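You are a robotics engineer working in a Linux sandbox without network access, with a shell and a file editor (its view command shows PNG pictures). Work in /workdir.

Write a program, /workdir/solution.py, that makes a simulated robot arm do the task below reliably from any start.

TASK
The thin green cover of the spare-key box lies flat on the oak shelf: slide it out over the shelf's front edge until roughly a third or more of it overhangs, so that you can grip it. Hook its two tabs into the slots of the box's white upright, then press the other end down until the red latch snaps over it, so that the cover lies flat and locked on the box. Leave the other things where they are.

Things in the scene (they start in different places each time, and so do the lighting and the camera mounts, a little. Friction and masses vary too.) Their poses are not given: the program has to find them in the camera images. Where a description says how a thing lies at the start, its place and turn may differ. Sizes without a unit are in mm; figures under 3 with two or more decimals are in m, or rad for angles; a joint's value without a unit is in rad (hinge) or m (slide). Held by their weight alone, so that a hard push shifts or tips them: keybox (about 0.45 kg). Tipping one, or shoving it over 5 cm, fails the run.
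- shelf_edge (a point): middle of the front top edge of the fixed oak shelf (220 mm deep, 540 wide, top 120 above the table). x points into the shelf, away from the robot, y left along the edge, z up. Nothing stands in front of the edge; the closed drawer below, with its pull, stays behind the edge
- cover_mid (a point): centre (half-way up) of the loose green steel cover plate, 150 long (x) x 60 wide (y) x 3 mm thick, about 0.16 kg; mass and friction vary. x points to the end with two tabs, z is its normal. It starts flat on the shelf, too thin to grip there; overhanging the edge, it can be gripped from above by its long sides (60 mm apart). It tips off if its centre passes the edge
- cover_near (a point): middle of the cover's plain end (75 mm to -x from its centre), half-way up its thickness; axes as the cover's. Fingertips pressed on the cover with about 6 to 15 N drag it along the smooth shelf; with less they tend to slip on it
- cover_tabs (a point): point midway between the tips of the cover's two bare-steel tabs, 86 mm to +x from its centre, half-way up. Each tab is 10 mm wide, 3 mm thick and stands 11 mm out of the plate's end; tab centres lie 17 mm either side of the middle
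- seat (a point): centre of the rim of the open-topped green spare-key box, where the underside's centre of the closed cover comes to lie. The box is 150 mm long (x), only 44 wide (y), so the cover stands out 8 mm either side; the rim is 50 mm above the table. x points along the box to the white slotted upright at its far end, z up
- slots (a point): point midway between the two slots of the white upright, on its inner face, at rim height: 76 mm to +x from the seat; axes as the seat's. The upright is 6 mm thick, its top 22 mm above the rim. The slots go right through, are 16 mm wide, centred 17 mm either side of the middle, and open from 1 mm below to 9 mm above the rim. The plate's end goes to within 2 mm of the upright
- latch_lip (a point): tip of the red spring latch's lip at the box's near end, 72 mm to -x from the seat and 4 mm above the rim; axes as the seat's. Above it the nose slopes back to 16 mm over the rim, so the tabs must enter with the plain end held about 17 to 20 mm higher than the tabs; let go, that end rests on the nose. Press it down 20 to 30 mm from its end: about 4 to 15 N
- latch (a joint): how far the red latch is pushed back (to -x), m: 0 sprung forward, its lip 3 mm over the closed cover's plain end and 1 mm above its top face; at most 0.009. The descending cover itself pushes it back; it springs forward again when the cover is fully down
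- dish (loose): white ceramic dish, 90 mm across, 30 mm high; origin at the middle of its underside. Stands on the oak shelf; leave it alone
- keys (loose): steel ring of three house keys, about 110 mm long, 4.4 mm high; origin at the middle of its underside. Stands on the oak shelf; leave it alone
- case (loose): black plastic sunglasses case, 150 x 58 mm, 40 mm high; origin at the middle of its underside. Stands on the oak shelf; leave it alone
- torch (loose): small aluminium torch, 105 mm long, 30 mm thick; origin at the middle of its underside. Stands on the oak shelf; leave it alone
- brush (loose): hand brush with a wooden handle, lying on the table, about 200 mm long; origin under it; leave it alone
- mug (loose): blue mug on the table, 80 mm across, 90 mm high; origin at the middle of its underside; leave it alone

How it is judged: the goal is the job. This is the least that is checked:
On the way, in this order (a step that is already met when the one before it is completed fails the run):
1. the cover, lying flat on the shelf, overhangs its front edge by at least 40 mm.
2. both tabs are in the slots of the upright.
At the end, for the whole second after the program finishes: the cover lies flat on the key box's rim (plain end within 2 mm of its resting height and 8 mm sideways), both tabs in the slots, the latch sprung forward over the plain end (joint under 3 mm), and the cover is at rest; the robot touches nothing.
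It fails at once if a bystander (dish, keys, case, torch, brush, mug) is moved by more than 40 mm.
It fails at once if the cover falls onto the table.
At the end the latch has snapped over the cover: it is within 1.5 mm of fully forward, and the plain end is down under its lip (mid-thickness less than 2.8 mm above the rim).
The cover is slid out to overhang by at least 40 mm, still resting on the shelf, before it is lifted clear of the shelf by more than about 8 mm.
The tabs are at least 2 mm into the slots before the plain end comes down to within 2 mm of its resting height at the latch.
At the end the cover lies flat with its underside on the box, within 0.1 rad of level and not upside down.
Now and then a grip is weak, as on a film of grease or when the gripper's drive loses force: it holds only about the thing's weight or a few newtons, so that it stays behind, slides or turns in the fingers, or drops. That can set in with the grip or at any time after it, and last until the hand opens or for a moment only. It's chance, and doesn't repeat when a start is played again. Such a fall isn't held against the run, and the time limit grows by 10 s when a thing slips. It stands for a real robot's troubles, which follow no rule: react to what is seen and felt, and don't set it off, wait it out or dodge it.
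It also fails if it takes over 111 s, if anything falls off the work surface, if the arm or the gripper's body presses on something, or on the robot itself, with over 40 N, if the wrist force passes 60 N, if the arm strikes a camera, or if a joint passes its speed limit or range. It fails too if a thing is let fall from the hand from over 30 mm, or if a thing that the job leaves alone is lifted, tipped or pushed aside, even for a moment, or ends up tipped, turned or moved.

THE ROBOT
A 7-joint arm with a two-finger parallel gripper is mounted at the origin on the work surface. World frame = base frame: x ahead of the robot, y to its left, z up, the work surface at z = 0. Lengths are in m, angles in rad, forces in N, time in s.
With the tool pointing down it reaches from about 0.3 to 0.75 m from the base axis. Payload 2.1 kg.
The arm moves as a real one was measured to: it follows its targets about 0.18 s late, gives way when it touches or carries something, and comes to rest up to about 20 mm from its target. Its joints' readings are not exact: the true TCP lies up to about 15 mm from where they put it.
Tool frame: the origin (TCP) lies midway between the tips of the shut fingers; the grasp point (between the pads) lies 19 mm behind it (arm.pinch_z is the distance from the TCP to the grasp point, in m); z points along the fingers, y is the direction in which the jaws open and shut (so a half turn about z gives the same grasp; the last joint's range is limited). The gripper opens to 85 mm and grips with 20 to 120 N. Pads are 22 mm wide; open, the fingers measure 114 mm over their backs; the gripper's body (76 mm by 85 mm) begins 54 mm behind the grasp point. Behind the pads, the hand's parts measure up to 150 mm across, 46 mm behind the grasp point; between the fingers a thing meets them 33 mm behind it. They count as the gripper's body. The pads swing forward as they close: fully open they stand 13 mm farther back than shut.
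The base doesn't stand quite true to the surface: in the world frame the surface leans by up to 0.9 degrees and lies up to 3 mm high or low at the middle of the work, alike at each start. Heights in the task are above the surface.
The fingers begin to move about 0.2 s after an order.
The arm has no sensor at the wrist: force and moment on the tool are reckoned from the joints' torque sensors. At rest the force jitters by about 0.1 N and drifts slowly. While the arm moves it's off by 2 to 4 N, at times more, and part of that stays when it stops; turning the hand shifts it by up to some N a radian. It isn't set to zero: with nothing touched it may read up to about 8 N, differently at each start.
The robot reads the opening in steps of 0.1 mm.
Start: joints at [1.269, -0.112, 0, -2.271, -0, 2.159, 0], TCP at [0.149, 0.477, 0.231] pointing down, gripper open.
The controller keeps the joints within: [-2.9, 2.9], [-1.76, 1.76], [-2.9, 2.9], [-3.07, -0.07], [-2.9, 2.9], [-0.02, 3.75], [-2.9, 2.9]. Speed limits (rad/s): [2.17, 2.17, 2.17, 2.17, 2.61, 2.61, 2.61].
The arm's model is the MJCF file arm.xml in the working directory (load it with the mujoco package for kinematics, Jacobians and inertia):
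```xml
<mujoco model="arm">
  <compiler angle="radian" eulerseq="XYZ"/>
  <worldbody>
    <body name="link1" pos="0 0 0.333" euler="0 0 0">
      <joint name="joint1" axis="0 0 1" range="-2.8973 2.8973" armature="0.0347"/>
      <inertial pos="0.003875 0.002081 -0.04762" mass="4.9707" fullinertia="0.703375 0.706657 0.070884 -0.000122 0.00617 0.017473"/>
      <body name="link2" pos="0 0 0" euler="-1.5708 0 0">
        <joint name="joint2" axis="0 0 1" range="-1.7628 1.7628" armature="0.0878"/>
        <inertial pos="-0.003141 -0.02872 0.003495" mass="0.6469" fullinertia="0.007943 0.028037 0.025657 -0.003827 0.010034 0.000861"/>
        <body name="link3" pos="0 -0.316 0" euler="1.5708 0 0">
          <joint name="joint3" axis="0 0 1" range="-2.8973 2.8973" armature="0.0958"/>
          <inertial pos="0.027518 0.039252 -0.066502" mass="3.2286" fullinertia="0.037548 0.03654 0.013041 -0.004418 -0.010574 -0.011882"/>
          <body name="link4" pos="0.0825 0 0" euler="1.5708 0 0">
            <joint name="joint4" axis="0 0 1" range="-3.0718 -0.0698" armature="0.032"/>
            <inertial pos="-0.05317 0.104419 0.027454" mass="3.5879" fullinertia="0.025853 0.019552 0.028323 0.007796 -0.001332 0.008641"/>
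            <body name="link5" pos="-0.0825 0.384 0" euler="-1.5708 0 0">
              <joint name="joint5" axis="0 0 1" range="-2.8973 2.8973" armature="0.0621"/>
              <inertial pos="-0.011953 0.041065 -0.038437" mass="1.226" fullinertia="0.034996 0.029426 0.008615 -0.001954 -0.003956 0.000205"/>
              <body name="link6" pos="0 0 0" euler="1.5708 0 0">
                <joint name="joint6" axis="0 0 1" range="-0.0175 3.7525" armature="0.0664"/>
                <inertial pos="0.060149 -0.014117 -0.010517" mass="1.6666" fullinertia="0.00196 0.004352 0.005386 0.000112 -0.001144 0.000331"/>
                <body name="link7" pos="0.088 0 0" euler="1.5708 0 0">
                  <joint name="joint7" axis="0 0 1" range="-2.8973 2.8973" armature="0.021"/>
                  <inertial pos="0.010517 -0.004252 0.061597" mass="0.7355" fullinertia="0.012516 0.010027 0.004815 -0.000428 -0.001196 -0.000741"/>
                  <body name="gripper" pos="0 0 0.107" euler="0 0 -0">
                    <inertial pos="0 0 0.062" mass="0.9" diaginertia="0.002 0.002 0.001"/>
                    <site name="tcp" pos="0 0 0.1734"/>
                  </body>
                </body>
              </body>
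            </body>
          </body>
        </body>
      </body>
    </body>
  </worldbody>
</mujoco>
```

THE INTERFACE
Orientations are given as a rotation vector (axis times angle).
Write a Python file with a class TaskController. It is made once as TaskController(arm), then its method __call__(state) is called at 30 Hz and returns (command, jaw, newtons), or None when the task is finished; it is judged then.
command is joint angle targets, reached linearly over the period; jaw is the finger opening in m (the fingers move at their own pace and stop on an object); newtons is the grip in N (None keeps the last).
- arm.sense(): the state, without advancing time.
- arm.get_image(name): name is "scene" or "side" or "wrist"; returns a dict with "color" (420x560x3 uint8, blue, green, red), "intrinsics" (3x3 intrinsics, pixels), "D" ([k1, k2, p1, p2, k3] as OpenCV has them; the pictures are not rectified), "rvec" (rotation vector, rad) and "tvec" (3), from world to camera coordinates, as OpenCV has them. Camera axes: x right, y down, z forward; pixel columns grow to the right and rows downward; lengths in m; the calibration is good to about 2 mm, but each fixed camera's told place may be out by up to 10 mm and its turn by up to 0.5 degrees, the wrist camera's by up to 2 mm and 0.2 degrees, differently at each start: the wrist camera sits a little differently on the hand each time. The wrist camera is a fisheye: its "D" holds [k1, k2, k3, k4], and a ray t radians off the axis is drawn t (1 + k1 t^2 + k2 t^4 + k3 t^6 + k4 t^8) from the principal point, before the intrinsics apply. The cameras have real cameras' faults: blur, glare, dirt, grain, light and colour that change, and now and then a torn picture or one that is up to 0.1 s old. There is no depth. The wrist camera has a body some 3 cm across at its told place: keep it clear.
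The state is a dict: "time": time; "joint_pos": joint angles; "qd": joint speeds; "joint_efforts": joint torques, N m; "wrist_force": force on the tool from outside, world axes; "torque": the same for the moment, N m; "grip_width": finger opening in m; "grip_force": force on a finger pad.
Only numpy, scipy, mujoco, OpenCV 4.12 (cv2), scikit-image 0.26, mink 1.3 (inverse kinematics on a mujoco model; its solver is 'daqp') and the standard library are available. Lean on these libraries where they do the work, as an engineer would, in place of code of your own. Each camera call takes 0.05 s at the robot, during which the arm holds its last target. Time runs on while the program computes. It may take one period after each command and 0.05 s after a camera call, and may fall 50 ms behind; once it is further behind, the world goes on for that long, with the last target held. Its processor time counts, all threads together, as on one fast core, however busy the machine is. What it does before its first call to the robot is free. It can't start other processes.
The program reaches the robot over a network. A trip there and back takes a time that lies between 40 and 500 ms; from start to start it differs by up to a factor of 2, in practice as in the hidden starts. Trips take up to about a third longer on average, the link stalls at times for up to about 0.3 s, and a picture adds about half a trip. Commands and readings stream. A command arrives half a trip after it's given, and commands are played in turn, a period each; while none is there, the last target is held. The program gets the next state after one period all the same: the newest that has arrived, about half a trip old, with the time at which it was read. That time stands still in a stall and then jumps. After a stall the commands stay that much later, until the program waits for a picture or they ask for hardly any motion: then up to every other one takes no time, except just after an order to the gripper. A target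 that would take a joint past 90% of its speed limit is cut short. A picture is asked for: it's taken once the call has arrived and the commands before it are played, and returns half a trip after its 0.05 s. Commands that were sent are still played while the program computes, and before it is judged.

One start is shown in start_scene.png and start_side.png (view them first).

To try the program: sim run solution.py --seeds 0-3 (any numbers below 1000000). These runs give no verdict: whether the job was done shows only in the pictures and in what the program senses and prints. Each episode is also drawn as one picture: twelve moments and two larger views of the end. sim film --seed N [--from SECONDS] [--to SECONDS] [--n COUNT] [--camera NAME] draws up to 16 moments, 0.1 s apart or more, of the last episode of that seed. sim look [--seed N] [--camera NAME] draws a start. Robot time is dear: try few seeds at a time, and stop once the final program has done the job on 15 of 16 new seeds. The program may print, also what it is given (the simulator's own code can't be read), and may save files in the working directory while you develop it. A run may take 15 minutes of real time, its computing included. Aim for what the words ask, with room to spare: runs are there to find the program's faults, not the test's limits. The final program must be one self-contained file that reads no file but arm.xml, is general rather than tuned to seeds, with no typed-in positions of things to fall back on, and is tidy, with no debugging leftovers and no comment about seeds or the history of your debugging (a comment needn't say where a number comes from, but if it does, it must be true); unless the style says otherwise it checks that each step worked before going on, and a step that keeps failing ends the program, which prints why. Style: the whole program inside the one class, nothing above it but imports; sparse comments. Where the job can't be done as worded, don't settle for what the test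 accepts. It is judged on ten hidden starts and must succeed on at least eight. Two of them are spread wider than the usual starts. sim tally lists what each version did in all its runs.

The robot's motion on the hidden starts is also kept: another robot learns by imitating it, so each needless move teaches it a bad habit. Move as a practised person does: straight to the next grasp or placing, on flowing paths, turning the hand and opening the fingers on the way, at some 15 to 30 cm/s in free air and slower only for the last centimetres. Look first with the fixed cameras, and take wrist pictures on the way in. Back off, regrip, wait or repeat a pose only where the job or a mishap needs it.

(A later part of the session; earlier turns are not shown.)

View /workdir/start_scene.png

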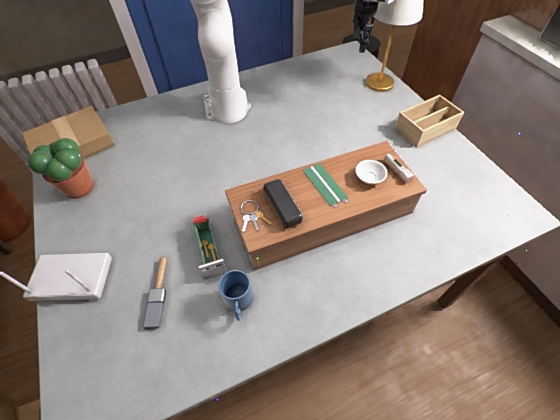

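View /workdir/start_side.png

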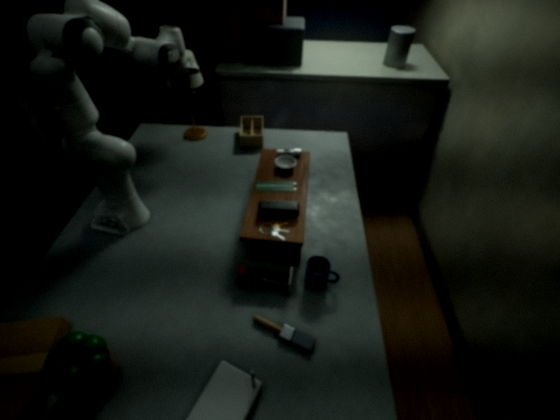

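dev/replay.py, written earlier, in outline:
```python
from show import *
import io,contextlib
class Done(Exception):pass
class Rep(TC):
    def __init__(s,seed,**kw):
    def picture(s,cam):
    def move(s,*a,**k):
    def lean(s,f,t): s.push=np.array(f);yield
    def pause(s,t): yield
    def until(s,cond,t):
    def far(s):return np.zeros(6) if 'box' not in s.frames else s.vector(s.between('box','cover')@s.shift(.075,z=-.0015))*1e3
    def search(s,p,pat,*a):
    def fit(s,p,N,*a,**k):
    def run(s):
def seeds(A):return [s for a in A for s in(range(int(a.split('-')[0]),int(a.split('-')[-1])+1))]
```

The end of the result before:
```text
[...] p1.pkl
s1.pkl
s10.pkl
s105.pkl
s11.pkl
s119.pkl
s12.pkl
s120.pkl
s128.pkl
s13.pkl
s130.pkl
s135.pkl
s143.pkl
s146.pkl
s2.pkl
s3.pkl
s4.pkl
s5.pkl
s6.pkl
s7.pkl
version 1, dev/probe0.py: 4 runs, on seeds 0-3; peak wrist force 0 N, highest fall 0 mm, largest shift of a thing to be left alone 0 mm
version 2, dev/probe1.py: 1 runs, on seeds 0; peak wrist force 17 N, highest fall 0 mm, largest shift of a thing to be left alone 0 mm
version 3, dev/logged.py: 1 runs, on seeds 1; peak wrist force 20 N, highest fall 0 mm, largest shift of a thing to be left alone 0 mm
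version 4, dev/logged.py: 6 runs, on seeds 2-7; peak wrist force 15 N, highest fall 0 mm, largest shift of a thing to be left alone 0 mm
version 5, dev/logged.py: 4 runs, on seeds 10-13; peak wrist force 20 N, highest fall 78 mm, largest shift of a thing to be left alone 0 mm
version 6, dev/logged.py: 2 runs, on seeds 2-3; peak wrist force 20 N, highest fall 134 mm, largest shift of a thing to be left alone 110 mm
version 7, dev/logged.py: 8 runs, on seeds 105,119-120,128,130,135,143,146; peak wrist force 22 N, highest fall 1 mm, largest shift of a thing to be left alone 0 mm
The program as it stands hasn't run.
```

```bash
cd /workdir/dev && export OMP_NUM_THREADS=1 && cat show.py | head -60; python replay.py 105 119 120 128 130 135 143 146; cd ..; python dev/summ.py 105 119 120 128 130 135 143 146
```

```text
from off import *
def load(s): return pickle.load(open('/workdir/dev/data/s%s.pkl'%s,'rb'))
def restore(c,sn):
    c.frames=dict(sn['frames']);c.error=sn['error'].copy();c.cov=sn['cov'].copy();c.joints=sn['joints'];c.state=sn['state']
def prep(c,p):
    p=dict(p);p['features']=np.float32(p['color'])@c.FEATURES;p['lens']=cv2.fisheye if p['camera']=='wrist' else cv2;return p
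SC=np.array([1e3]*6)
def show(s,draw=True):
    log,ev=load(s);c=TC(Fake());L=[]
    for e in ev:
        if e['kind']=='picture':
            p=prep(c,e['pic']);k=e['after']['k'];q=e['after']['joints']
            er=c.vector(np.linalg.inv(c.kinematics(log[k-1]['plan']))@c.kinematics(q))*1e3 if k else np.zeros(6)
            print('t=%.1f %s %s track'%(e['after']['state']['time'],p['camera'],log[k-1]['where'] if k else ''),er.round(1))
        if e['kind']=='search':print('      search',e['pat'],'%.2f'%e['r'][1])
        if e['kind'] in('fit','find'):
            N=e.get('names',['cover']);out=[]
            for sn in(e['before'],e['after']):
                restore(c,sn);out.append(c.vector(c.between('box','cover')@c.shift(.075,z=-.0015))*1e3 if 'box' in N and 'cover' in N or e['kind']=='find' and e['args'][0]=='latch' else c.vector(c.between('tool',N[0])@c.DOWN)*1e3)
            print('     ',e['kind'],N,e['r'],out[0].round(1),'->',out[1].round(1),'oh %.1f'%(c.overhang()*1e3) if 'shelf' in N else '')
            if e['kind']=='fit':L.append(overlay(c,p,N))
    print('dq',c.error[-7:],'table',c.error[:6],'scene',c.error[c.slot('scene')],'wrist',c.error[c.slot('wrist')])
    if draw:sheet(L,4,'/workdir/dev/w.png')
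    return L
def curves(s,t0=0,t1=1e9):
    log,ev=load(s);log=[l for l in log if t0<=l['time']<=t1];A=lambda k:np.array([l[k] for l in log]);t=A('time')
    P=np.array([fk(x)[0] for x in A('joint_pos')]);Q=np.array([fk(x)[0] for x in A('plan')]);C=np.array([fk(x)[0] for x in A('cmd')])
    v=np.array([np.linalg.norm(jac(a)[:3]@b) for a,b in zip(A('joint_pos'),A('qd'))])
    plot([(n+' meas, plan, cmd',t,np.c_[P[:,i],Q[:,i],C[:,i]]) for i,n in enumerate('xyz')]+[('speed',t,v),('F',t,A('wrist_force')),('grip',t,np.c_[A('grip_width')*1e3,A('grip_force'),A('jaw')*1e3])])
if __name__=='__main__':
    show(sys.argv[1]);curves(sys.argv[1],*map(float,sys.argv[2:]))
105 hand [ 35.8   0.3 -18.6   0.7  13.7  13.9] s[57.   1.1  2.3][-0.8  0.6 -0.8] w[74.9 -2.9 -2.6][-1.8 -1.7 -2.9] w[75.  -1.4  0.6][-0.  -1.4  0.6] Gripping again: the cover has 
119 hand [ 36.2  -0.  -15.6   5.7 -13.    4.3] s[56.   1.   4.5][-1.2  0.7  0.5] w[74.2  0.7 -0.4][-1.8 -0.5 -2.5] w[75.2  3.3 -0.6][ 0.2  3.3 -0.6] Gripping again: the cover has 
120 hand [ 36.2   0.4 -16.3  -7.7  -5.7  10.6] s[58.   1.5  3.4][ 0.   0.9 -0. ] w[69.7  0.6  2.6][-3.5  0.7 -0.7] w[78.2  0.  -1. ][ 3.2  0.  -1. ] w[77.7  0.4 -0.1][-0.4  0.4  0.9] The cover is latched on the bo
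128 hand [ 41.4   2.2 -16.4  -5.1 -12.7  55.2] s[58.5  3.2  2.8][ 0.1  2.5 -0.7] w[74.8  2.1 -0.5][-1.4  1.5 -0.4] w[75.2  3.4  0.9][0.2 3.4 0.9] The cover is latched on the bo
130 hand [ 41.4   1.4 -16.8  -4.8  -8.8  37.3] s[58.   2.6  1.7][ 0.   1.7 -1.3] w[74.   0.5 -0.8][-2.2  0.1 -0.5] w[75.2  1.4  0.9][0.2 1.4 0.9] The cover is latched on the bo
135 hand [ 42.3   0.2 -15.1  -5.5 -10.1   5.9] s[58.   1.9  3.1][0.1 1.1 0.1] w[73.9  2.9 -1.5][-1.8  2.4 -0.9] w[75.4  2.1  0.3][0.4 2.1 0.3] The cover is latched on the bo
143 hand [ 42.8   0.9 -16.6  -7.5  -9.2  21.9] s[57.1  3.   3.3][-0.4  2.3 -0.6] w[73.7  0.1 -1.7][-2.  -0.5 -1.2] w[75.4  1.1  0.4][0.4 1.1 0.4] The cover is latched on the bo
146 hand [52.5 -6.3 16.7  5.7 -0.1 20.1]  Gripping again: the cover hasn
dq
 [[ -1.9   9.6   2.8   3.8  35.3 -20.5 -10.2]
 [ -7.1   6.4   0.9   8.   46.  -36.8 -16.2]
 [ -1.6  10.1   2.3  -0.6  23.4 -14.5   1.8]
 [ -2.7   9.8   6.2   3.2  57.1 -23.2 -21.5]
 [ -1.4   9.8   4.9   1.2  34.2 -22.1  -3. ]
 [  0.4  10.6   5.6   2.8  33.3 -14.5  -4.6]
 [ -1.8  12.8   4.3   0.2  34.  -12.5  -0.1]
 [  3.7   8.1   7.1  -3.9  48.4 -12.5  -5.8]] 
mean [ -1.5   9.7   4.3   1.8  39.  -19.6  -7.4] sd [ 2.8  1.7  2.   3.3 10.   7.7  7.5] post [5.3 4.5 5.3 4.8 8.2 6.  8.8]
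table [  0.    0.    0.8 -10.7   0.1   0. ] [0.  0.  0.9 3.2 5.  0. ]
scene [-0.8  1.  -0.1 -0.4  0.6 -3. ] [2.1 3.3 3.1 2.7 2.  1.9]
wrist [-0.8  0.1 -1.6  0.3 -0.5 -0.3] [0.9 0.3 1.2 0.3 0.7 0.3]
105 T26.9 co93 ed94 bo71 en94 en91 en77 en70 la89 en87 en89 en68 la87 pressdz -2.1 
     oh57 s[57.8  0.5  3.2]>[57.   1.1  2.3] w[76.8 -1.2  0.3]>[74.9 -2.9 -2.6] w[75.  0.  0.]>[75.  -1.4  0.6] 
     track 0.2,-0.1,0.4 2.2,-0.7,-1.0 0.6,0.4,-0.3 -0.5,0.1,-0.1 -0.6,0.1,0.0 -0.6,0.2,0.0 0.4,0.3,0.5 -0.2,-0.3,-0.2 -0.1,0.0,-0.5 0.1,0.2,0.3 dq [ -2.  10.   3.   4.  35. -20. -10.]
119 T24.7 co76 ed81 bo79 en95 en92 en89 en73 la88 en91 en92 en65 la87 pressdz 0.3 
     oh54 s[57.2  0.3  4. ]>[56.   1.   4.5] w[76.   1.2  2.1]>[74.2  0.7 -0.4] w[75.  0.  0.]>[75.2  3.3 -0.6] 
     track 0.2,-0.1,0.4 1.9,-0.7,0.7 0.3,-0.1,0.2 -1.2,0.3,-0.6 -0.9,0.2,-1.4 -0.9,0.2,-1.4 -0.2,0.4,0.0 -0.9,-0.2,-0.9 0.5,1.4,-2.2 -0.1,0.7,-0.6 dq [ -7.   6.   1.   8.  46. -37. -16.]
120 T24.0 co93 ed91 bo76 en73 en81 en80 en77 la88 en76 la68 pressdz -0.8 
     oh57 s[58.   0.6  3.4]>[58.   1.5  3.4] w[73.2 -0.   3.3]>[69.7  0.6  2.6] w[75.  0.  0.]>[78.2  0.  -1. ] w[78.2  0.  -1. ]>[77.7  0.4 -0.1] 
     track 0.3,-0.3,0.5 2.2,-0.3,-1.0 0.5,-0.0,-0.1 -0.6,-0.8,-1.0 -0.0,-0.5,-0.4 -6.6,1.3,-4.3 0.6,0.3,0.3 0.3,0.1,-0.0 dq [ -2.  10.   2.  -1.  23. -14.   2.]
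128 T21.1 co91 ed88 bo76 en96 en89 en86 en67 la89 en66 la86 pressdz -4.3 
     oh53 s[58.3  0.6  3.6]>[58.5  3.2  2.8] w[76.2  0.6 -0.2]>[74.8  2.1 -0.5] w[75.  0.  0.]>[75.2  3.4  0.9] 
     track 0.2,0.1,0.3 1.9,-1.1,-1.2 0.7,-0.0,-0.4 -1.0,-0.4,-0.7 0.3,-0.5,-0.6 -0.7,0.3,-0.0 -0.3,0.2,-0.0 dq [ -3.  10.   6.   3.  57. -23. -21.]
130 T20.2 co93 ed94 bo83 en96 en90 en88 en73 la90 en64 la87 pressdz -1.8 
     oh56 s[58.   0.9  3. ]>[58.   2.6  1.7] w[76.2  0.4 -0.2]>[74.   0.5 -0.8] w[75.  0. -0.]>[75.2  1.4  0.9] 
     track 0.1,-0.3,0.6 1.5,-0.6,-0.3 0.2,0.2,0.2 -0.7,-0.1,0.2 0.1,-0.8,-0.1 0.2,0.3,0.1 -0.2,0.3,0.4 dq [ -1.  10.   5.   1.  34. -22.  -3.]
135 T20.0 co92 ed92 bo83 en95 en82 en73 en56 la90 en59 la84 pressdz -0.2 
     oh56 s[57.9  0.8  3.1]>[58.   1.9  3.1] w[75.7  0.5 -0.6]>[73.9  2.9 -1.5] w[75. -0.  0.]>[75.4  2.1  0.3] 
     track 0.2,0.1,0.1 3.0,-1.0,-2.7 0.4,0.4,-0.1 -0.5,-0.4,0.2 -0.1,-0.7,-0.1 -0.4,0.0,0.3 0.2,0.2,0.1 dq [  0.  11.   6.   3.  33. -15.  -5.]
143 T20.6 co86 ed80 bo80 en85 en85 en87 en74 la88 en74 la84 pressdz -2.8 
     oh55 s[57.5  0.6  3.9]>[57.1  3.   3.3] w[75.7  0.6 -0.5]>[73.7  0.1 -1.7] w[75. -0.  0.]>[75.4  1.1  0.4] 
     track 0.2,0.0,0.2 6.0,-1.1,-4.2 0.3,0.6,0.4 -1.1,0.1,0.1 -0.6,-0.5,-1.0 -1.2,-0.0,0.2 -0.1,0.3,-0.5 dq [ -2.  13.   4.   0.  34. -13.  -0.]
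146 T29.0 co89 ed58 bo76 en96 en86 en81 en81 en64 la91 en80 en85 en64 la86 pressdz -1.1 
     oh56 s[57.7  0.7  3.8]>[57.9  1.   5.9] w[76.2 -0.6  1.7]>[73.8  1.  -0.8] w[75.  0.  0.]>[75.3  2.1  0.5] 
     track -0.1,0.3,-0.3 2.3,-0.4,-0.3 0.2,0.3,-1.8 0.5,0.6,-0.8 -0.6,-0.4,-0.4 0.1,0.0,-1.6 0.1,-0.0,-1.5 -0.1,0.2,0.0 -0.4,-0.6,-0.8 1.0,0.6,-1.7 -0.2,0.2,-0.3 dq [  2.  10.   5.  -2.  46.  -5. -14.]
```

View /workdir/dev/v.png

```bash
cd /workdir/dev && export OMP_NUM_THREADS=1 && cat off.py lib.py | head -90; python show.py 128
```

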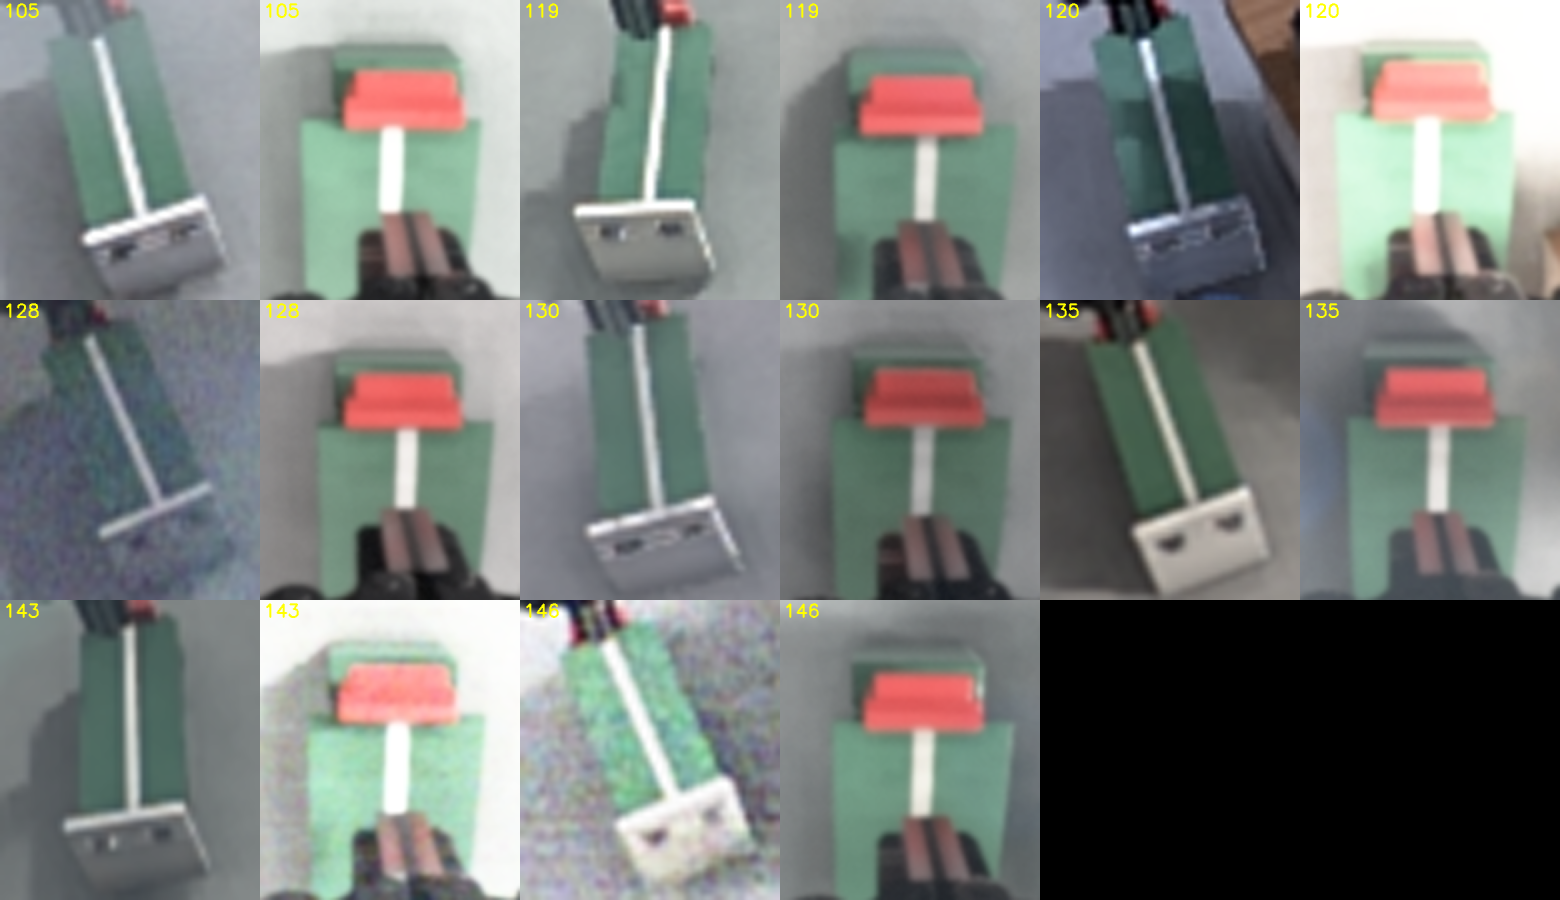

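```text
import sys,os,time;sys.path[:0]=['/workdir','/workdir/dev'];os.chdir('/workdir')
from lib import *
from solution import TaskController as TC
class Fake:
    pinch_z=.0187
    def sense(s):return s.im['st']
    def get_image(s,n):return s.im
def overlay(c,pic,names,s=3,size=(130,150)):
    img=cv2.resize(pic['color'],None,fx=s,fy=s,interpolation=cv2.INTER_CUBIC);cam=pic['camera']
    if cam=='scene':s=6;size=(65,75);img=cv2.resize(pic['color'],None,fx=s,fy=s,interpolation=cv2.INTER_CUBIC)
    for n in names:
        M=c.between(cam,n)
        for _,mat,v in c.solids(n,np.linalg.inv(M)[:3,3]):
            if mat in('green floor','green end'):continue
            for f in c.apply(M,v)[c.QUADS[5:] if mat!='white upright' else c.QUADS[[1,5]]]:
                P=np.vstack([np.linspace(f[i],f[(i+1)%4],20) for i in range(4)])
                cv2.polylines(img,[((c.project(pic,P)+.5)*s*16-8).astype(np.int32)],True,(255,0,0) if n!='cover' else (255,0,255),1,cv2.LINE_AA,4)
    M=c.between(cam,names[0]);ctr=c.project(pic,c.apply(M,np.array([[-.05 if cam=='wrist' else 0,0,0]])))[0]
    return cv2.getRectSubPix(img,(size[0]*s,size[1]*s),tuple(map(float,ctr*s)))
def sheet(L,n=4,fn='/workdir/dev/v.png'):
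    L=list(L)
    while len(L)%n:L.append(L[0]*0)
    cv2.imwrite(fn,np.vstack([np.hstack(L[i:i+n]) for i in range(0,len(L),n)]))
import numpy as np, pickle, glob, cv2, mujoco
from scipy.spatial.transform import Rotation as Ro
np.set_printoptions(precision=4,suppress=True,linewidth=200)
m=mujoco.MjModel.from_xml_path('/workdir/arm.xml');d=mujoco.MjData(m)
def fk(q):
    d.qpos[:]=q;mujoco.mj_kinematics(m,d);return d.site_xpos[0].copy(),d.site_xmat[0].reshape(3,3).copy()
def jac(q):
    d.qpos[:]=q;mujoco.mj_kinematics(m,d);mujoco.mj_comPos(m,d);J=np.zeros((6,7));mujoco.mj_jacSite(m,d,J[:3],J[3:],0);return J
COL=[(0,0,220),(0,150,0),(220,0,0),(0,150,200),(200,0,200),(160,160,0),(0,0,0)]
def plot(panels,fn='/workdir/dev/v.png',W=1500,H=200):
    out=[]
    for title,t,Y in panels:
        Y=np.array(Y);Y=Y.reshape(len(t),-1);im=np.full((H,W,3),255,np.uint8)
        lo,hi=np.nanmin(Y),np.nanmax(Y);hi=max(hi,lo+1e-9);t=np.array(t);t0,t1=t.min(),t.max()
        X=lambda a:(50+(a-t0)/(t1-t0)*(W-60)); Z=lambda a:H-15-(a-lo)/(hi-lo)*(H-30)
        for s in np.arange(np.ceil(t0),t1,1 if t1-t0>3 else .2):
            cv2.line(im,(int(X(s)),0),(int(X(s)),H),(230,230,230));cv2.putText(im,'%g'%round(s,1),(int(X(s)),H-3),0,.33,(0,0,0))
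        st=10**np.floor(np.log10((hi-lo)/2.5));st*=(1 if (hi-lo)/st<8 else 2 if (hi-lo)/st<16 else 5)
        for v in np.arange(np.ceil(lo/st)*st,hi,st):
            cv2.line(im,(50,int(Z(v))),(W,int(Z(v))),(215,215,215));cv2.putText(im,'%.4g'%round(v,6),(2,int(Z(v))+4),0,.35,(0,0,0))
        for k in range(Y.shape[1]): cv2.polylines(im,[np.c_[X(t),Z(np.nan_to_num(Y[:,k],nan=lo))].round().astype(np.int32)],False,COL[k%7],1,cv2.LINE_AA)
        cv2.putText(im,title,(60,12),0,.45,(0,0,0));im[-1]=0;out.append(im)
    cv2.imwrite(fn,np.vstack(out))
t=0.3 scene  track [0. 0. 0. 0. 0. 0.]
      search cover 0.91
      search edge 0.88
      fit ['cover', 'shelf'] True [ -96.4  431.2   94.    -6.5   38.2 1354.5] -> [ -97.   424.4   94.4   -8.3   39.6 1328.2] oh -21.4
      search box 0.76
      fit ['box'] True [-657.1  592.   174.7   -9.6   38.9 1254.5] -> [-651.   592.4  173.2  -12.2   34.5 1188.6] 
t=3.9 wrist approach/locate_cover/look/pause track [0.2 0.1 0.3 0.1 0.5 0.6]
      search end 0.96
      find ['cover'] True [-8.3 -0.3 71.2 -0.1 -0.5 -0.7] -> [-9.2  4.3 71.9 -3.  -2.5 -1.8] 
      fit ['cover', 'shelf'] True [-9.2  4.3 71.9 -3.  -2.5 -1.8] -> [ -9.5   4.   71.5 -16.4  -2.5  -6.9] oh -22.8
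t=7.2 wrist slide_out/locate_cover/look/pause track [ 1.9 -1.1 -1.2  0.6  2.3 -0.2]
      search end 0.89
      find ['cover'] True [-9.9  1.2  2.7 -0.8 -2.3  0.3] -> [-7.   3.1  2.7 -0.7 -2.4 -1. ] 
      fit ['cover', 'shelf'] True [-7.   3.1  2.7 -0.7 -2.4 -1. ] -> [ -6.5   2.3   5.2   1.2  18.  -12.3] oh 53.4
t=10.3 wrist pick_up/look/pause track [ 0.7 -0.  -0.4 -1.1  1.1 -0.4]
      search end 0.86
      fit ['cover'] True [ 40.5   0.  -17.3  -1.   -1.9   0.3] -> [ 41.4   2.2 -16.4  -5.1 -12.7  55.2] 
t=14.1 wrist carry/look/pause track [-1.  -0.4 -0.7  0.2 -1.  -0.3]
      search end 0.67
      search latch 0.89
      find ['cover'] True [ 63.    0.4 100.5   0.2   1.    0.3] -> [53.1 -2.  98.2  0.2  5.6 -2. ] 
      fit ['cover', 'box'] True [53.1 -2.  98.2  0.2  5.6 -2. ] -> [51.5 -1.5 92.1  9.5 24.3  0.7] 
      fit ['cover', 'box'] True [53.1 -2.  98.2  0.2  5.6 -2. ] -> [51.2 -2.  95.3  3.3  7.2 -1.1] 
t=15.9 scene hook/look/pause track [ 0.3 -0.5 -0.6  0.8 -0.3 -0.5]
      fit ['cover', 'box'] True [ 58.3   0.6   3.6   0.9 130.3   0.5] -> [ 58.5   3.2   2.8   1.  132.9  11.9] 
t=17.6 wrist hook/look/pause track [-0.7  0.3 -0.   0.1 -1.9 -1.3]
      search end 0.66
      search latch 0.86
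      find ['cover'] True [75.4 -0.2 -0.1  0.1 61.9  1.3] -> [76.2  0.6 -0.2  0.1 61.8 -0.9] 
      fit ['cover', 'box'] True [76.2  0.6 -0.2  0.1 61.8 -0.9] -> [74.8  2.1 -0.5  1.6 60.6 -3.2] 
t=21.6 wrist press_shut/look/pause track [-0.3  0.2 -0.  -0.8 -1.1 -0.2]
      fit ['cover', 'box'] True [75.  0.  0. -0. -0.  0.] -> [ 75.2   3.4   0.9  -0.3 -13.9   5.1] 
dq [-0.0027  0.0098  0.0062  0.0032  0.0571 -0.0232 -0.0215] table [ 0.      0.      0.0018 -0.0155  0.0074  0.    ] scene [-0.0039  0.0024 -0.0046  0.0037 -0.0013 -0.0064] wrist [-0.0014  0.0003 -0.0033  0.0006 -0.0016 -0.001 ]
```

View /workdir/dev/w.png

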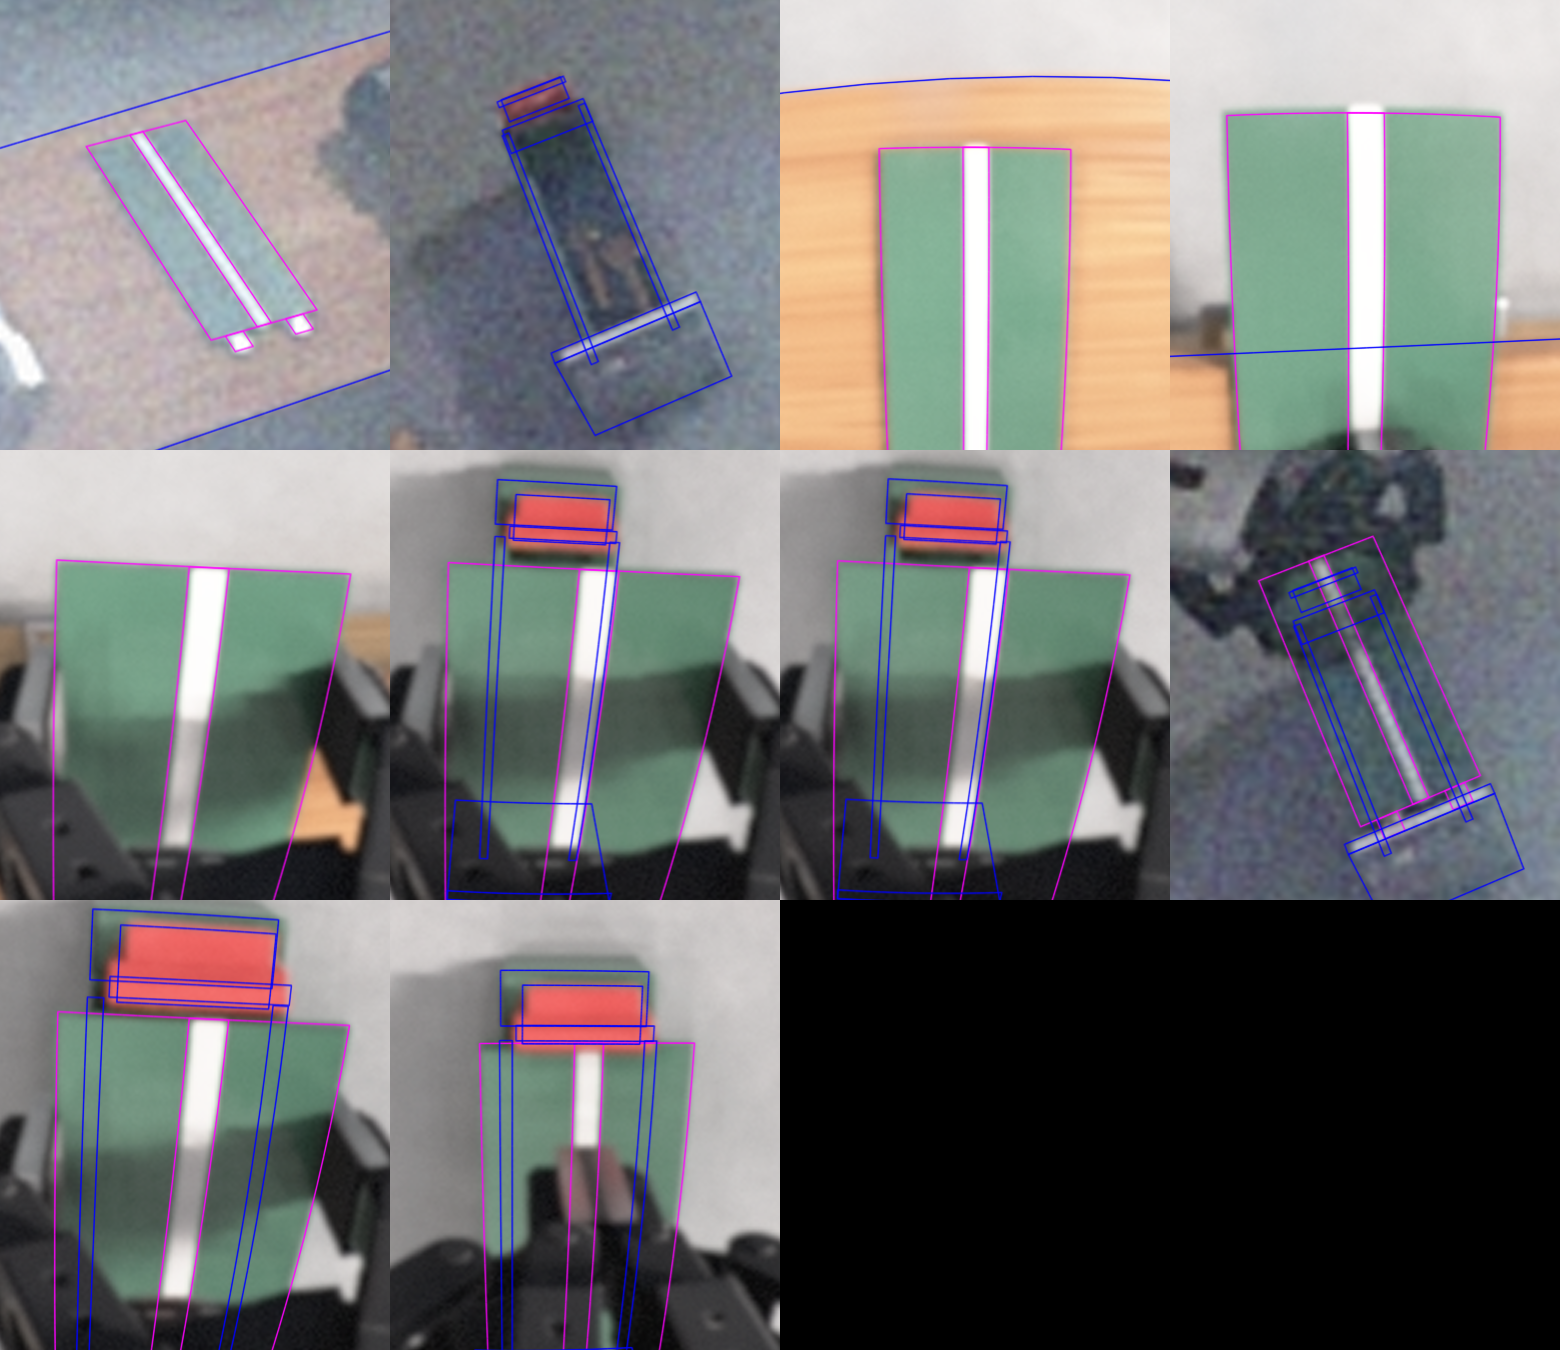

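```bash
cd /workdir/dev && export OMP_NUM_THREADS=1 && cat > fin.py <<'E'
from show import *
from replay import seeds
L=[]
for s in seeds(sys.argv[1:]):
    log,ev=load(s);c=TC(Fake());end=[e['pic'] for e in ev if e['kind']=='end']
    if not end:continue
    restore(c,[e for e in ev if e['kind']=='fit'][-1]['after'])
    p=prep(c,dict(end[0],optics=(np.array(end[0]['intrinsics']),np.array(end[0]['D']))));p['pixel']=1/p['optics'][0][0,0]
    w=c.vector(c.between('box','cover')@c.shift(.075))*1e3
    c.place('cover','box',c.shift(z=.0015),[.001,.004,.0001,.001,.001,.03]);c.loosen('box',[.003,.003,0,0,0,.02])
    c.fit(p,['cover','box'])
    f=c.vector(c.between('box','cover')@c.shift(.075))*1e3;n=c.vector(c.between('box','cover')@c.shift(-.075))*1e3
    print(s,'wrist far y %.1f yaw %.0f | scene far y %.1f near y %.1f'%(w[1],w[5],f[1],n[1]),'eye',c.between('box','scene')[:3,3].round(2))
    pl=c.pose('box')@c.shift(.082)@c.tilt(np.pi/2)
    q=dict(p,features=np.float32(p['color']));v=c.top_view(q,pl,(.03,.045),.00025).clip(0,255).astype(np.uint8).copy()
    for y in(-25,-9,9,25):cv2.line(v,(180+y*4,70),(180+y*4,80),(0,0,255))
    cv2.putText(v,str(s),(5,25),0,.7,(0,255,255),2);L.append(v)
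sheet(L,4)
E
python fin.py 105 119 120 128 130 135 143 146 10 11 12 2-7
```

View /workdir/dev/v.png

```text
105 wrist far y -1.4 yaw 7 | scene far y -1.0 near y -1.8 eye [0.58 0.08 0.85]
119 wrist far y 3.3 yaw 3 | scene far y 3.5 near y 0.3 eye [0.65 0.24 0.83]
120 wrist far y 0.4 yaw 3 | scene far y -0.4 near y -4.2 eye [0.6  0.03 0.82]
128 wrist far y 3.4 yaw 5 | scene far y 2.6 near y 1.5 eye [0.63 0.01 0.85]
130 wrist far y 1.4 yaw 2 | scene far y -0.1 near y -0.4 eye [0.63 0.15 0.82]
135 wrist far y 2.1 yaw -0 | scene far y 1.0 near y 2.2 eye [ 0.61 -0.    0.85]
143 wrist far y 1.1 yaw 0 | scene far y 2.8 near y 0.9 eye [0.62 0.2  0.83]
146 wrist far y 2.1 yaw 4 | scene far y 1.0 near y 0.7 eye [ 0.67 -0.02  0.83]
```

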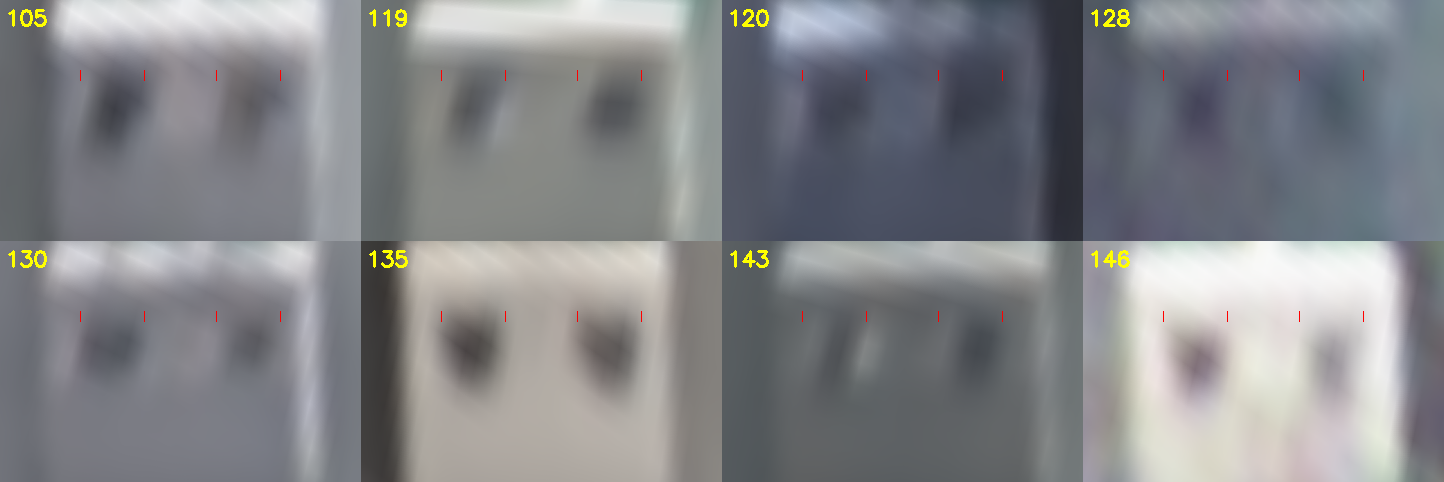

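```bash
cd /workdir/dev && export OMP_NUM_THREADS=1 && cat > em.py <<'E'
from replay import *
from multiprocessing import Pool
class R2(Rep):
    LEAN=np.zeros(6)
    def __init__(s,*a,**k):
        super().__init__(*a,**k);s.error[:6]=s.LEAN
    def unmoved_in_hand(s,p):
        n=len(s.out);r=super().unmoved_in_hand(p);del s.out[n:];return r
def one(a):
    sd,dq,lean=a;r=R2(sd,READING_ERROR=dq,LEAN=lean).run()
    h=[o for o in r.out if o['where']=='hook' and o['cam']=='scene'];w=[o for o in r.out if o['where']=='hook' and o['cam']=='wrist'];c=[o for o in r.out if o['where']=='carry']
    if not(h and w):return None
    pr=[l for l in r.log if l['where'].startswith('press') and l['grip_force']>4 and l['grip_width']<.01];dz=np.nan
    if pr:r.joints=pr[-1]['joint_pos'];dz=r.between('box','tool')[2,3]*1e3-3
    return np.r_[r.error[-7:]*1e3,r.error[:6]*1e3,(h[0]['a']-h[0]['b'])[:3],(w[0]['a']-w[0]['b'])[:3],dz,sd]
if __name__=='__main__':
    np.set_printoptions(precision=1)
    S=seeds(sys.argv[2:]);dq=TC.READING_ERROR.copy();lean=np.zeros(6)
    with Pool(os.cpu_count()) as P:
        for it in range(4):
            E=np.array([e for e in P.map(one,[(s,dq,lean) for s in S]) if e is not None])
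            print(len(E),'dq',E[:,:7].mean(0),E[:,:7].std(0),'tab',E[:,9:12].mean(0),E[:,9:12].std(0),'\n   scene inn',E[:,13:16].mean(0),E[:,13:16].std(0),'wrist inn',E[:,16:19].mean(0),E[:,16:19].std(0),'dz %.1f %.1f'%(np.nanmean(E[:,19]),np.nanstd(E[:,19])))
            dq=dq+1.5*(E[:,:7].mean(0)/1e3-dq)
            if sys.argv[1]=='lean':lean=E[:,7:13].mean(0)/1e3
    print(E[:,13:])
E
nproc; python em.py no 105 119 120 128 130 135 143 10 11 12 2 3 4 6 7; python em.py lean 105 119 120 128 130 135 143 10 11 12 2 3 4 6 7
```

```text
1
11 dq [ -2.   10.1   5.2   3.5  39.  -19.9  -7. ] [1.8 1.5 2.6 3.9 8.2 9.  6.5] tab [  1.1 -11.1   1.7] [1.  2.7 5. ] 
   scene inn [-0.2  1.8 -0.5] [0.5 1.  0.7] wrist inn [-2.   0.2 -1.1] [0.5 1.2 0.9] dz -1.7 1.2
11 dq [ -5.5  13.7   6.7   8.4  42.6 -24.3 -13.4] [ 1.9  1.5  3.2  4.4  8.  10.5  7.9] tab [  0.8 -10.4   2.9] [1.1 2.5 4.8] 
   scene inn [-0.   2.  -0.8] [0.4 1.1 0.8] wrist inn [-1.9  0.4 -1. ] [0.7 1.1 1. ] dz -1.7 1.2
11 dq [ -8.5  16.5   8.7  11.5  43.  -25.  -14.8] [ 1.8  1.5  2.8  4.7  8.3 11.4  7.1] tab [  0.5 -10.1   3.3] [1.1 2.3 4.6] 
   scene inn [-0.   2.  -0.7] [0.5 1.  0.9] wrist inn [-1.9  0.3 -0.9] [0.7 1.2 0.9] dz -1.8 1.1
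10 dq [-11.3  18.1  11.1  13.9  43.1 -26.6 -16.1] [ 2.   1.2  3.2  4.7  8.3 11.3  8. ] tab [ 0.3 -9.6  4. ] [1.1 2.2 4.7] 
   scene inn [ 0.   1.9 -0.7] [0.4 1.1 0.9] wrist inn [-1.9  0.4 -0.9] [0.7 1.2 1. ] dz -1.7 1.1
[[ -0.8   0.7  -1.   -1.6  -1.8  -2.6  -2.1 105. ]
 [ -0.5   1.    0.2  -1.9   0.8  -2.7  -0.6 119. ]
 [  0.    1.4  -0.   -3.9   0.6  -0.6  -0.9 120. ]
 [  0.3   2.7  -0.9  -1.1   1.4  -0.2  -4.5 128. ]
 [  0.3   2.1  -1.9  -1.8   0.1  -0.4  -1.8 130. ]
 [  0.1   1.2   0.4  -2.3   2.1  -0.8  -0.6 135. ]
 [  0.6   1.9  -0.9  -1.7   1.2  -1.8  -1.6  10. ]
 [ -0.2   2.   -0.   -1.6  -0.8   0.   -0.9   4. ]
 [  0.6   4.9  -2.6  -1.7  -1.   -0.2  -1.4   6. ]
 [  0.    1.7   0.   -1.8   1.3   0.   -2.4   7. ]]
11 dq [ -2.   10.1   5.2   3.5  39.  -19.9  -7. ] [1.8 1.5 2.6 3.9 8.2 9.  6.5] tab [  1.1 -11.1   1.7] [1.  2.7 5. ] 
   scene inn [-0.2  1.8 -0.5] [0.5 1.  0.7] wrist inn [-2.   0.2 -1.1] [0.5 1.2 0.9] dz -1.7 1.2
11 dq [ -5.1  12.7   7.2   7.9  42.3 -24.1 -12. ] [ 1.8  1.4  2.9  4.4  8.7 10.7  7. ] tab [  1.4 -12.1   2.4] [1.1 2.3 4.7] 
   scene inn [-0.4  1.9  0.1] [0.5 1.1 0.9] wrist inn [-1.8  0.4 -0.7] [0.7 1.1 0.8] dz -2.4 1.1
10 dq [ -8.   14.    9.4  10.5  42.9 -25.6 -14.2] [ 1.9  1.1  3.2  4.8  8.7 11.6  8.2] tab [  1.6 -11.7   4. ] [1.1 2.1 4.3] 
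   scene inn [-0.3  1.9  0.1] [0.4 1.2 1. ] wrist inn [-1.8  0.6 -0.7] [0.8 1.1 0.8] dz -2.4 1.1
10 dq [-10.9  14.9  11.8  12.3  43.  -27.3 -15.2] [ 1.9  1.   3.2  4.8  8.6 11.7  8.2] tab [  1.6 -11.4   4.6] [1.1 2.  4.4] 
   scene inn [-0.3  1.8  0.1] [0.4 1.2 1.1] wrist inn [-1.7  0.5 -0.7] [0.6 1.2 0.9] dz -2.4 1.1
[[ -1.    0.6  -0.5  -1.3  -1.8  -1.7  -2.5 105. ]
 [ -0.8   0.9   0.6  -2.    1.   -2.6  -2.  119. ]
 [ -0.2   1.    0.6  -3.4   0.5  -0.5  -1.4 120. ]
 [ -0.2   2.5  -0.   -0.9   1.5   0.1  -5.2 128. ]
 [ -0.1   2.   -1.   -1.7  -0.1  -0.2  -2.5 130. ]
 [ -0.3   1.    1.3  -1.5   2.2  -0.6  -1.1 135. ]
 [ -0.1   2.1   0.5  -1.6   1.5  -1.5  -2.4  10. ]
 [ -0.5   1.8   0.8  -1.7  -0.2   0.2  -1.5   4. ]
 [  0.5   4.8  -2.4  -1.1  -1.    0.1  -2.4   6. ]
 [ -0.4   1.6   1.1  -1.7   1.4   0.2  -2.9   7. ]]
```

```bash
cd /workdir/dev && export OMP_NUM_THREADS=1 && cat > ih.py <<'E'
from replay import *
np.set_printoptions(precision=1)
class R2(Rep):
    def unmoved_in_hand(s,p):
        n=len(s.out);r=super().unmoved_in_hand(p);del s.out[n:];return r
    def fit(s,p,N,*a,**k):
        if s.support()=='tool':
            kept=s.error.copy(),s.cov.copy();f=lambda:np.r_[s.vector(s.between('tool','cover')@s.DOWN)*1e3]
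            b=f();b0=s.far();box0=s.pose('box');cv0=s.pose('cover')
            if p['camera']=='wrist':
                s.loosen('cover',[.003,.002,0,0,0,.03]);TC.fit(s,p,N);print('   ',s.where,b,'free->',f(),'far',b0[[1,5]],s.far()[[1,5]])
            else:
                s.loosen('cover',[.003,.004,0,0,0,.03]);s.loosen('box',[.003,.004,0,0,0,.03]);TC.fit(s,p,N)
                print('    scene free: box moved',s.vector(s.shift(-.075)@np.linalg.inv(box0)@s.pose('box')@s.shift(.075))*1e3,'cover moved',s.vector(s.shift(-.075)@np.linalg.inv(cv0)@s.pose('cover')@s.shift(.075))*1e3,'far',b0[[1,5]],s.far()[[1,5]])
            s.error,s.cov=kept
        return super().fit(p,N,*a,**k)
for s in seeds(sys.argv[1:]):print(s);R2(s).run()
E
python ih.py 120 128 130 135 143 10 4 6 7
```

```text
120
128
130
135
143
10
4
6
7
```

```bash
cd /workdir/dev && export OMP_NUM_THREADS=1 && sed -i 's/R2(s).run()/print(R2(s).run().msg.getvalue())/' ih.py && python ih.py 120 128 130 135 143 10 4 6 7
```

```text
120
    pick_up [ 36.4   0.  -17.3  -0.6  -2.2   0.3] free-> [ 36.1   0.8 -16.4  -7.9  -5.8  10.6] far [334.6 158.7] [332.8 148.4]
    carry [ 36.2   0.4 -16.4  -7.7  -5.7  10.6] free-> [ 36.4   0.2 -14.2   5.6 -34.2   7.6] far [0.6 1.5] [0.  4.2]
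    carry [ 36.2   0.4 -16.4  -7.7  -5.7  10.6] free-> [ 36.3   0.4 -15.9  -6.7 -10.4  11. ] far [0.6 1.5] [-0.5  0.7]
    scene free: box moved [  0.9   0.1  -0.2   0.1   0.8 -15.6] cover moved [-0.   1.3 -0.  -0.2 -0.   6.3] far [0.6 0.7] [ 1.5 22.6]
    hook [ 36.3   0.4 -15.8  -6.7 -11.4   9.6] free-> [ 37.3   0.5 -15.9  -7.   -8.5  12. ] far [-0.  11.3] [ 0.5 10.5]
The cover is latched on the box.

128
    pick_up [ 40.5   0.  -17.3  -1.   -1.9   0.3] free-> [ 42.2   0.8 -16.1  -4.8 -12.2  55.3] far [ 574.  -130.3] [ 569.1 -185.4]
    carry [ 41.4   2.2 -16.5  -5.1 -12.8  55. ] free-> [ 42.    1.7 -13.7   2.1 -34.9  54. ] far [-2. -2.] [-1.4  1. ]
    carry [ 41.4   2.2 -16.5  -5.1 -12.8  55. ] free-> [ 41.4   2.1 -15.9  -5.6 -16.   58.6] far [-2. -2.] [-2.2 -3.7]
    scene free: box moved [ 1.1  1.7 -0.   0.  -0.1 15.2] cover moved [-0.3  4.9 -0.1 -1.1  0.3 19.4] far [0.6 0.5] [4.1 4.9]
    hook [ 41.4   2.  -15.9  -4.7 -20.5  52.3] free-> [ 41.3   2.3 -15.6  -4.2 -23.   58.6] far [ 0.6 -0.9] [ 1.5 -8.7]
The cover is latched on the box.

130
    pick_up [ 40.9   0.  -17.5  -0.2  -2.    0.3] free-> [ 41.9  -0.2 -16.6  -4.5  -8.5  37.7] far [454.  149.5] [451.8 112.1]
    carry [ 41.4   1.4 -16.9  -4.8  -8.9  37.3] free-> [ 42.5   1.3 -17.3  -4.8  17.5  40. ] far [-1.9  0.8] [-2.5 -2.5]
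    carry [ 41.4   1.4 -16.9  -4.8  -8.9  37.3] free-> [ 41.9   1.2 -16.7  -3.9  -5.3  36.9] far [-1.9  0.8] [-2.1  0.6]
    scene free: box moved [ 2.5 -1.5  0.2 -0.5 -0.3 -9.7] cover moved [ 0.7  2.5 -0.3  0.8  1.3 13.2] far [0.9 0.6] [ 4.7 23.5]
    hook [ 41.7   1.3 -16.2  -0.9 -11.5  33.5] free-> [ 42.    1.3 -16.2  -0.8  -9.7  36.7] far [0.4 1.7] [ 0.2 -7.9]
The cover is latched on the box.

135
    pick_up [ 41.7   0.  -16.9  -0.6  -3.1   0.4] free-> [ 42.7   0.1 -14.9  -5.7 -10.3   6.1] far [458.   52.9] [457.6  47.4]
    carry [ 42.3   0.2 -15.1  -5.5 -10.2   5.7] free-> [ 42.9  -0.5  -9.6   8.1 -61.1   2.7] far [-1.  -0.4] [-0.1  4.1]
    carry [ 42.3   0.2 -15.1  -5.5 -10.2   5.7] free-> [ 42.2   0.2 -14.1  -6.7 -15.6   9.8] far [-1.  -0.4] [-1.3 -2.9]
    scene free: box moved [ 1.9 -0.4 -0.4  0.6  1.  -8. ] cover moved [ 0.7  1.   0.1 -1.4  0.   4.9] far [0.8 0.7] [ 2.1 13.7]
    hook [ 42.5   0.2 -14.   -7.5 -17.3   5. ] free-> [ 42.7   0.2 -14.  -10.7 -18.6   6.6] far [0.5 0.1] [2.8 6.5]
The cover is latched on the box.

143
    pick_up [ 42.    0.  -17.   -0.9  -2.7   0.1] free-> [ 43.6   0.4 -16.4  -7.6  -8.9  22.1] far [524.5 365.6] [523.2 343.7]
    carry [ 42.8   0.9 -16.6  -7.5  -9.2  21.8] free-> [ 42.8   0.3 -13.9 -17.1 -47.2  16.5] far [-0.8  0.8] [-0.2  4.7]
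    carry [ 42.8   0.9 -16.6  -7.5  -9.2  21.8] free-> [ 42.8   0.7 -16.1 -11.  -14.4  21.2] far [-0.8  0.8] [-1.  -1.1]
    scene free: box moved [ 2.1 -1.7 -0.   0.2 -0.4 -2.8] cover moved [-0.1  2.6 -0.1 -0.3  0.5 15.8] far [0.6 0.6] [ 4.9 19.1]
    hook [ 42.8   0.7 -15.8  -9.  -20.1  18.2] free-> [ 43.3   0.8 -16.   -9.9 -17.5  23.9] far [0.6 0.6] [ -0.3 -11.5]
The cover is latched on the box.

10
    pick_up [ 39.7   0.  -17.7  -0.   -2.5   1.1] free-> [ 40.9   0.8 -16.7  -5.   -9.9  10.9] far [ 466.8 -205. ] [ 465.  -214.7]
    carry [ 40.4   0.4 -16.8  -4.9 -10.3  10.6] free-> [ 41.3  -0.1 -15.    3.5 -14.1   7.4] far [-2.2 -8.6] [-2.1 -3. ]
    carry [ 40.4   0.4 -16.8  -4.9 -10.3  10.6] free-> [ 40.6   0.1 -16.3  -3.7 -10.1   8.6] far [-2.2 -8.6] [-2.4 -4.1]
    scene free: box moved [ 1.5 -0.1 -0.  -0.1  0.6  4.5] cover moved [ 0.7  2.5 -0.1 -0.2  0.2 10.5] far [-0.9 -6.3] [ 1.8 -0.3]
    hook [ 40.6   0.3 -16.2  -2.6 -13.3   6.5] free-> [ 40.8   0.2 -14.8   0.4 -19.8   6.9] far [-0.9 -3.7] [ 0.3 -1.6]
The cover is latched on the box.

4
    pick_up [ 36.6  -0.1 -19.3  -8.7  -0.7  -2.8] free-> [ 37.4   0.8 -17.9 -12.8  -5.7  33.4] far [454.5 142.5] [451.  106.4]
    carry [ 37.1   1.2 -18.1 -12.7  -6.   33. ] free-> [ 38.4   1.  -16.8   0.9   1.2  32.7] far [ -7.6 -32.7] [ -9.3 -39.3]
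    carry [ 37.1   1.2 -18.1 -12.7  -6.   33. ] free-> [ 37.7   1.1 -17.6 -10.3  -4.   33.4] far [ -7.6 -32.7] [ -9.5 -40.1]
    scene free: box moved [  1.7  -0.7  -0.3   0.7   0.6 -23.3] cover moved [-0.6  2.6  0.2 -0.1 -1.  10.5] far [ -3.2 -27.9] [-0.3  5.7]
    hook [ 37.3   1.1 -17.7  -9.4  -6.3  30.4] free-> [ 37.7   1.1 -17.7  -8.   -1.1  30. ] far [ -1.9 -14.7] [ -1.6 -14.2]
The cover is latched on the box.

6
    pick_up [ 41.8  -0.2 -18.2 -13.4   1.7  -3.7] free-> [ 43.2  -0.  -17.  -17.3  -5.8  23. ] far [470.7 221. ] [469.  194.3]
    carry [ 42.7   0.9 -17.5 -17.2  -6.4  22.5] free-> [ 43.2   0.7 -17.  -24.7 -20.8  18.6] far [-14.  -27.9] [-15.9 -18.7]
    carry [ 42.7   0.9 -17.5 -17.2  -6.4  22.5] free-> [ 43.3   0.7 -17.5 -18.6  -8.5  19.6] far [-14.  -27.9] [-16.  -19.6]
    scene free: box moved [  6.   -1.9   0.1  -0.5  -0.4 -15.7] cover moved [-0.3  6.6 -0.3  0.3  1.1 15.5] far [ -3.5 -25.1] [4.6 6.1]
    hook [ 42.8   0.6 -17.  -15.  -16.7  15.3] free-> [ 43.1   0.7 -16.7 -15.9 -21.5  16.4] far [ -1.1 -10.8] [ -2.9 -26.6]
The cover is latched on the box.

7
    pick_up [ 38.5  -0.1 -19.4  -9.6   0.6  -3. ] free-> [ 40.    0.5 -18.4 -14.9  -2.7  17.3] far [ 496.5 -201.7] [ 494.1 -221.9]
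    carry [ 39.3   0.6 -18.6 -14.8  -3.1  16.9] free-> [ 39.9   0.6 -18.  -24.9  -1.   19.5] far [ -6.9 -16.1] [ -7.1 -17. ]
    carry [ 39.3   0.6 -18.6 -14.8  -3.1  16.9] free-> [ 39.6   0.6 -18.4 -16.3  -2.9  18.9] far [ -6.9 -16.1] [ -7.  -16.3]
    scene free: box moved [ 2.4  2.8  0.1 -0.1 -0.4  3.9] cover moved [-0.1  2.5  0.  -1.2 -0.2  8.2] far [ -2. -19.] [ -2.3 -14.7]
    hook [ 39.3   0.6 -18.6 -16.2  -3.6  15.3] free-> [ 39.5   0.7 -18.7 -15.8  -0.1  18.9] far [-1.  -7.6] [-0.1 -9.4]
The cover is latched on the box.
```

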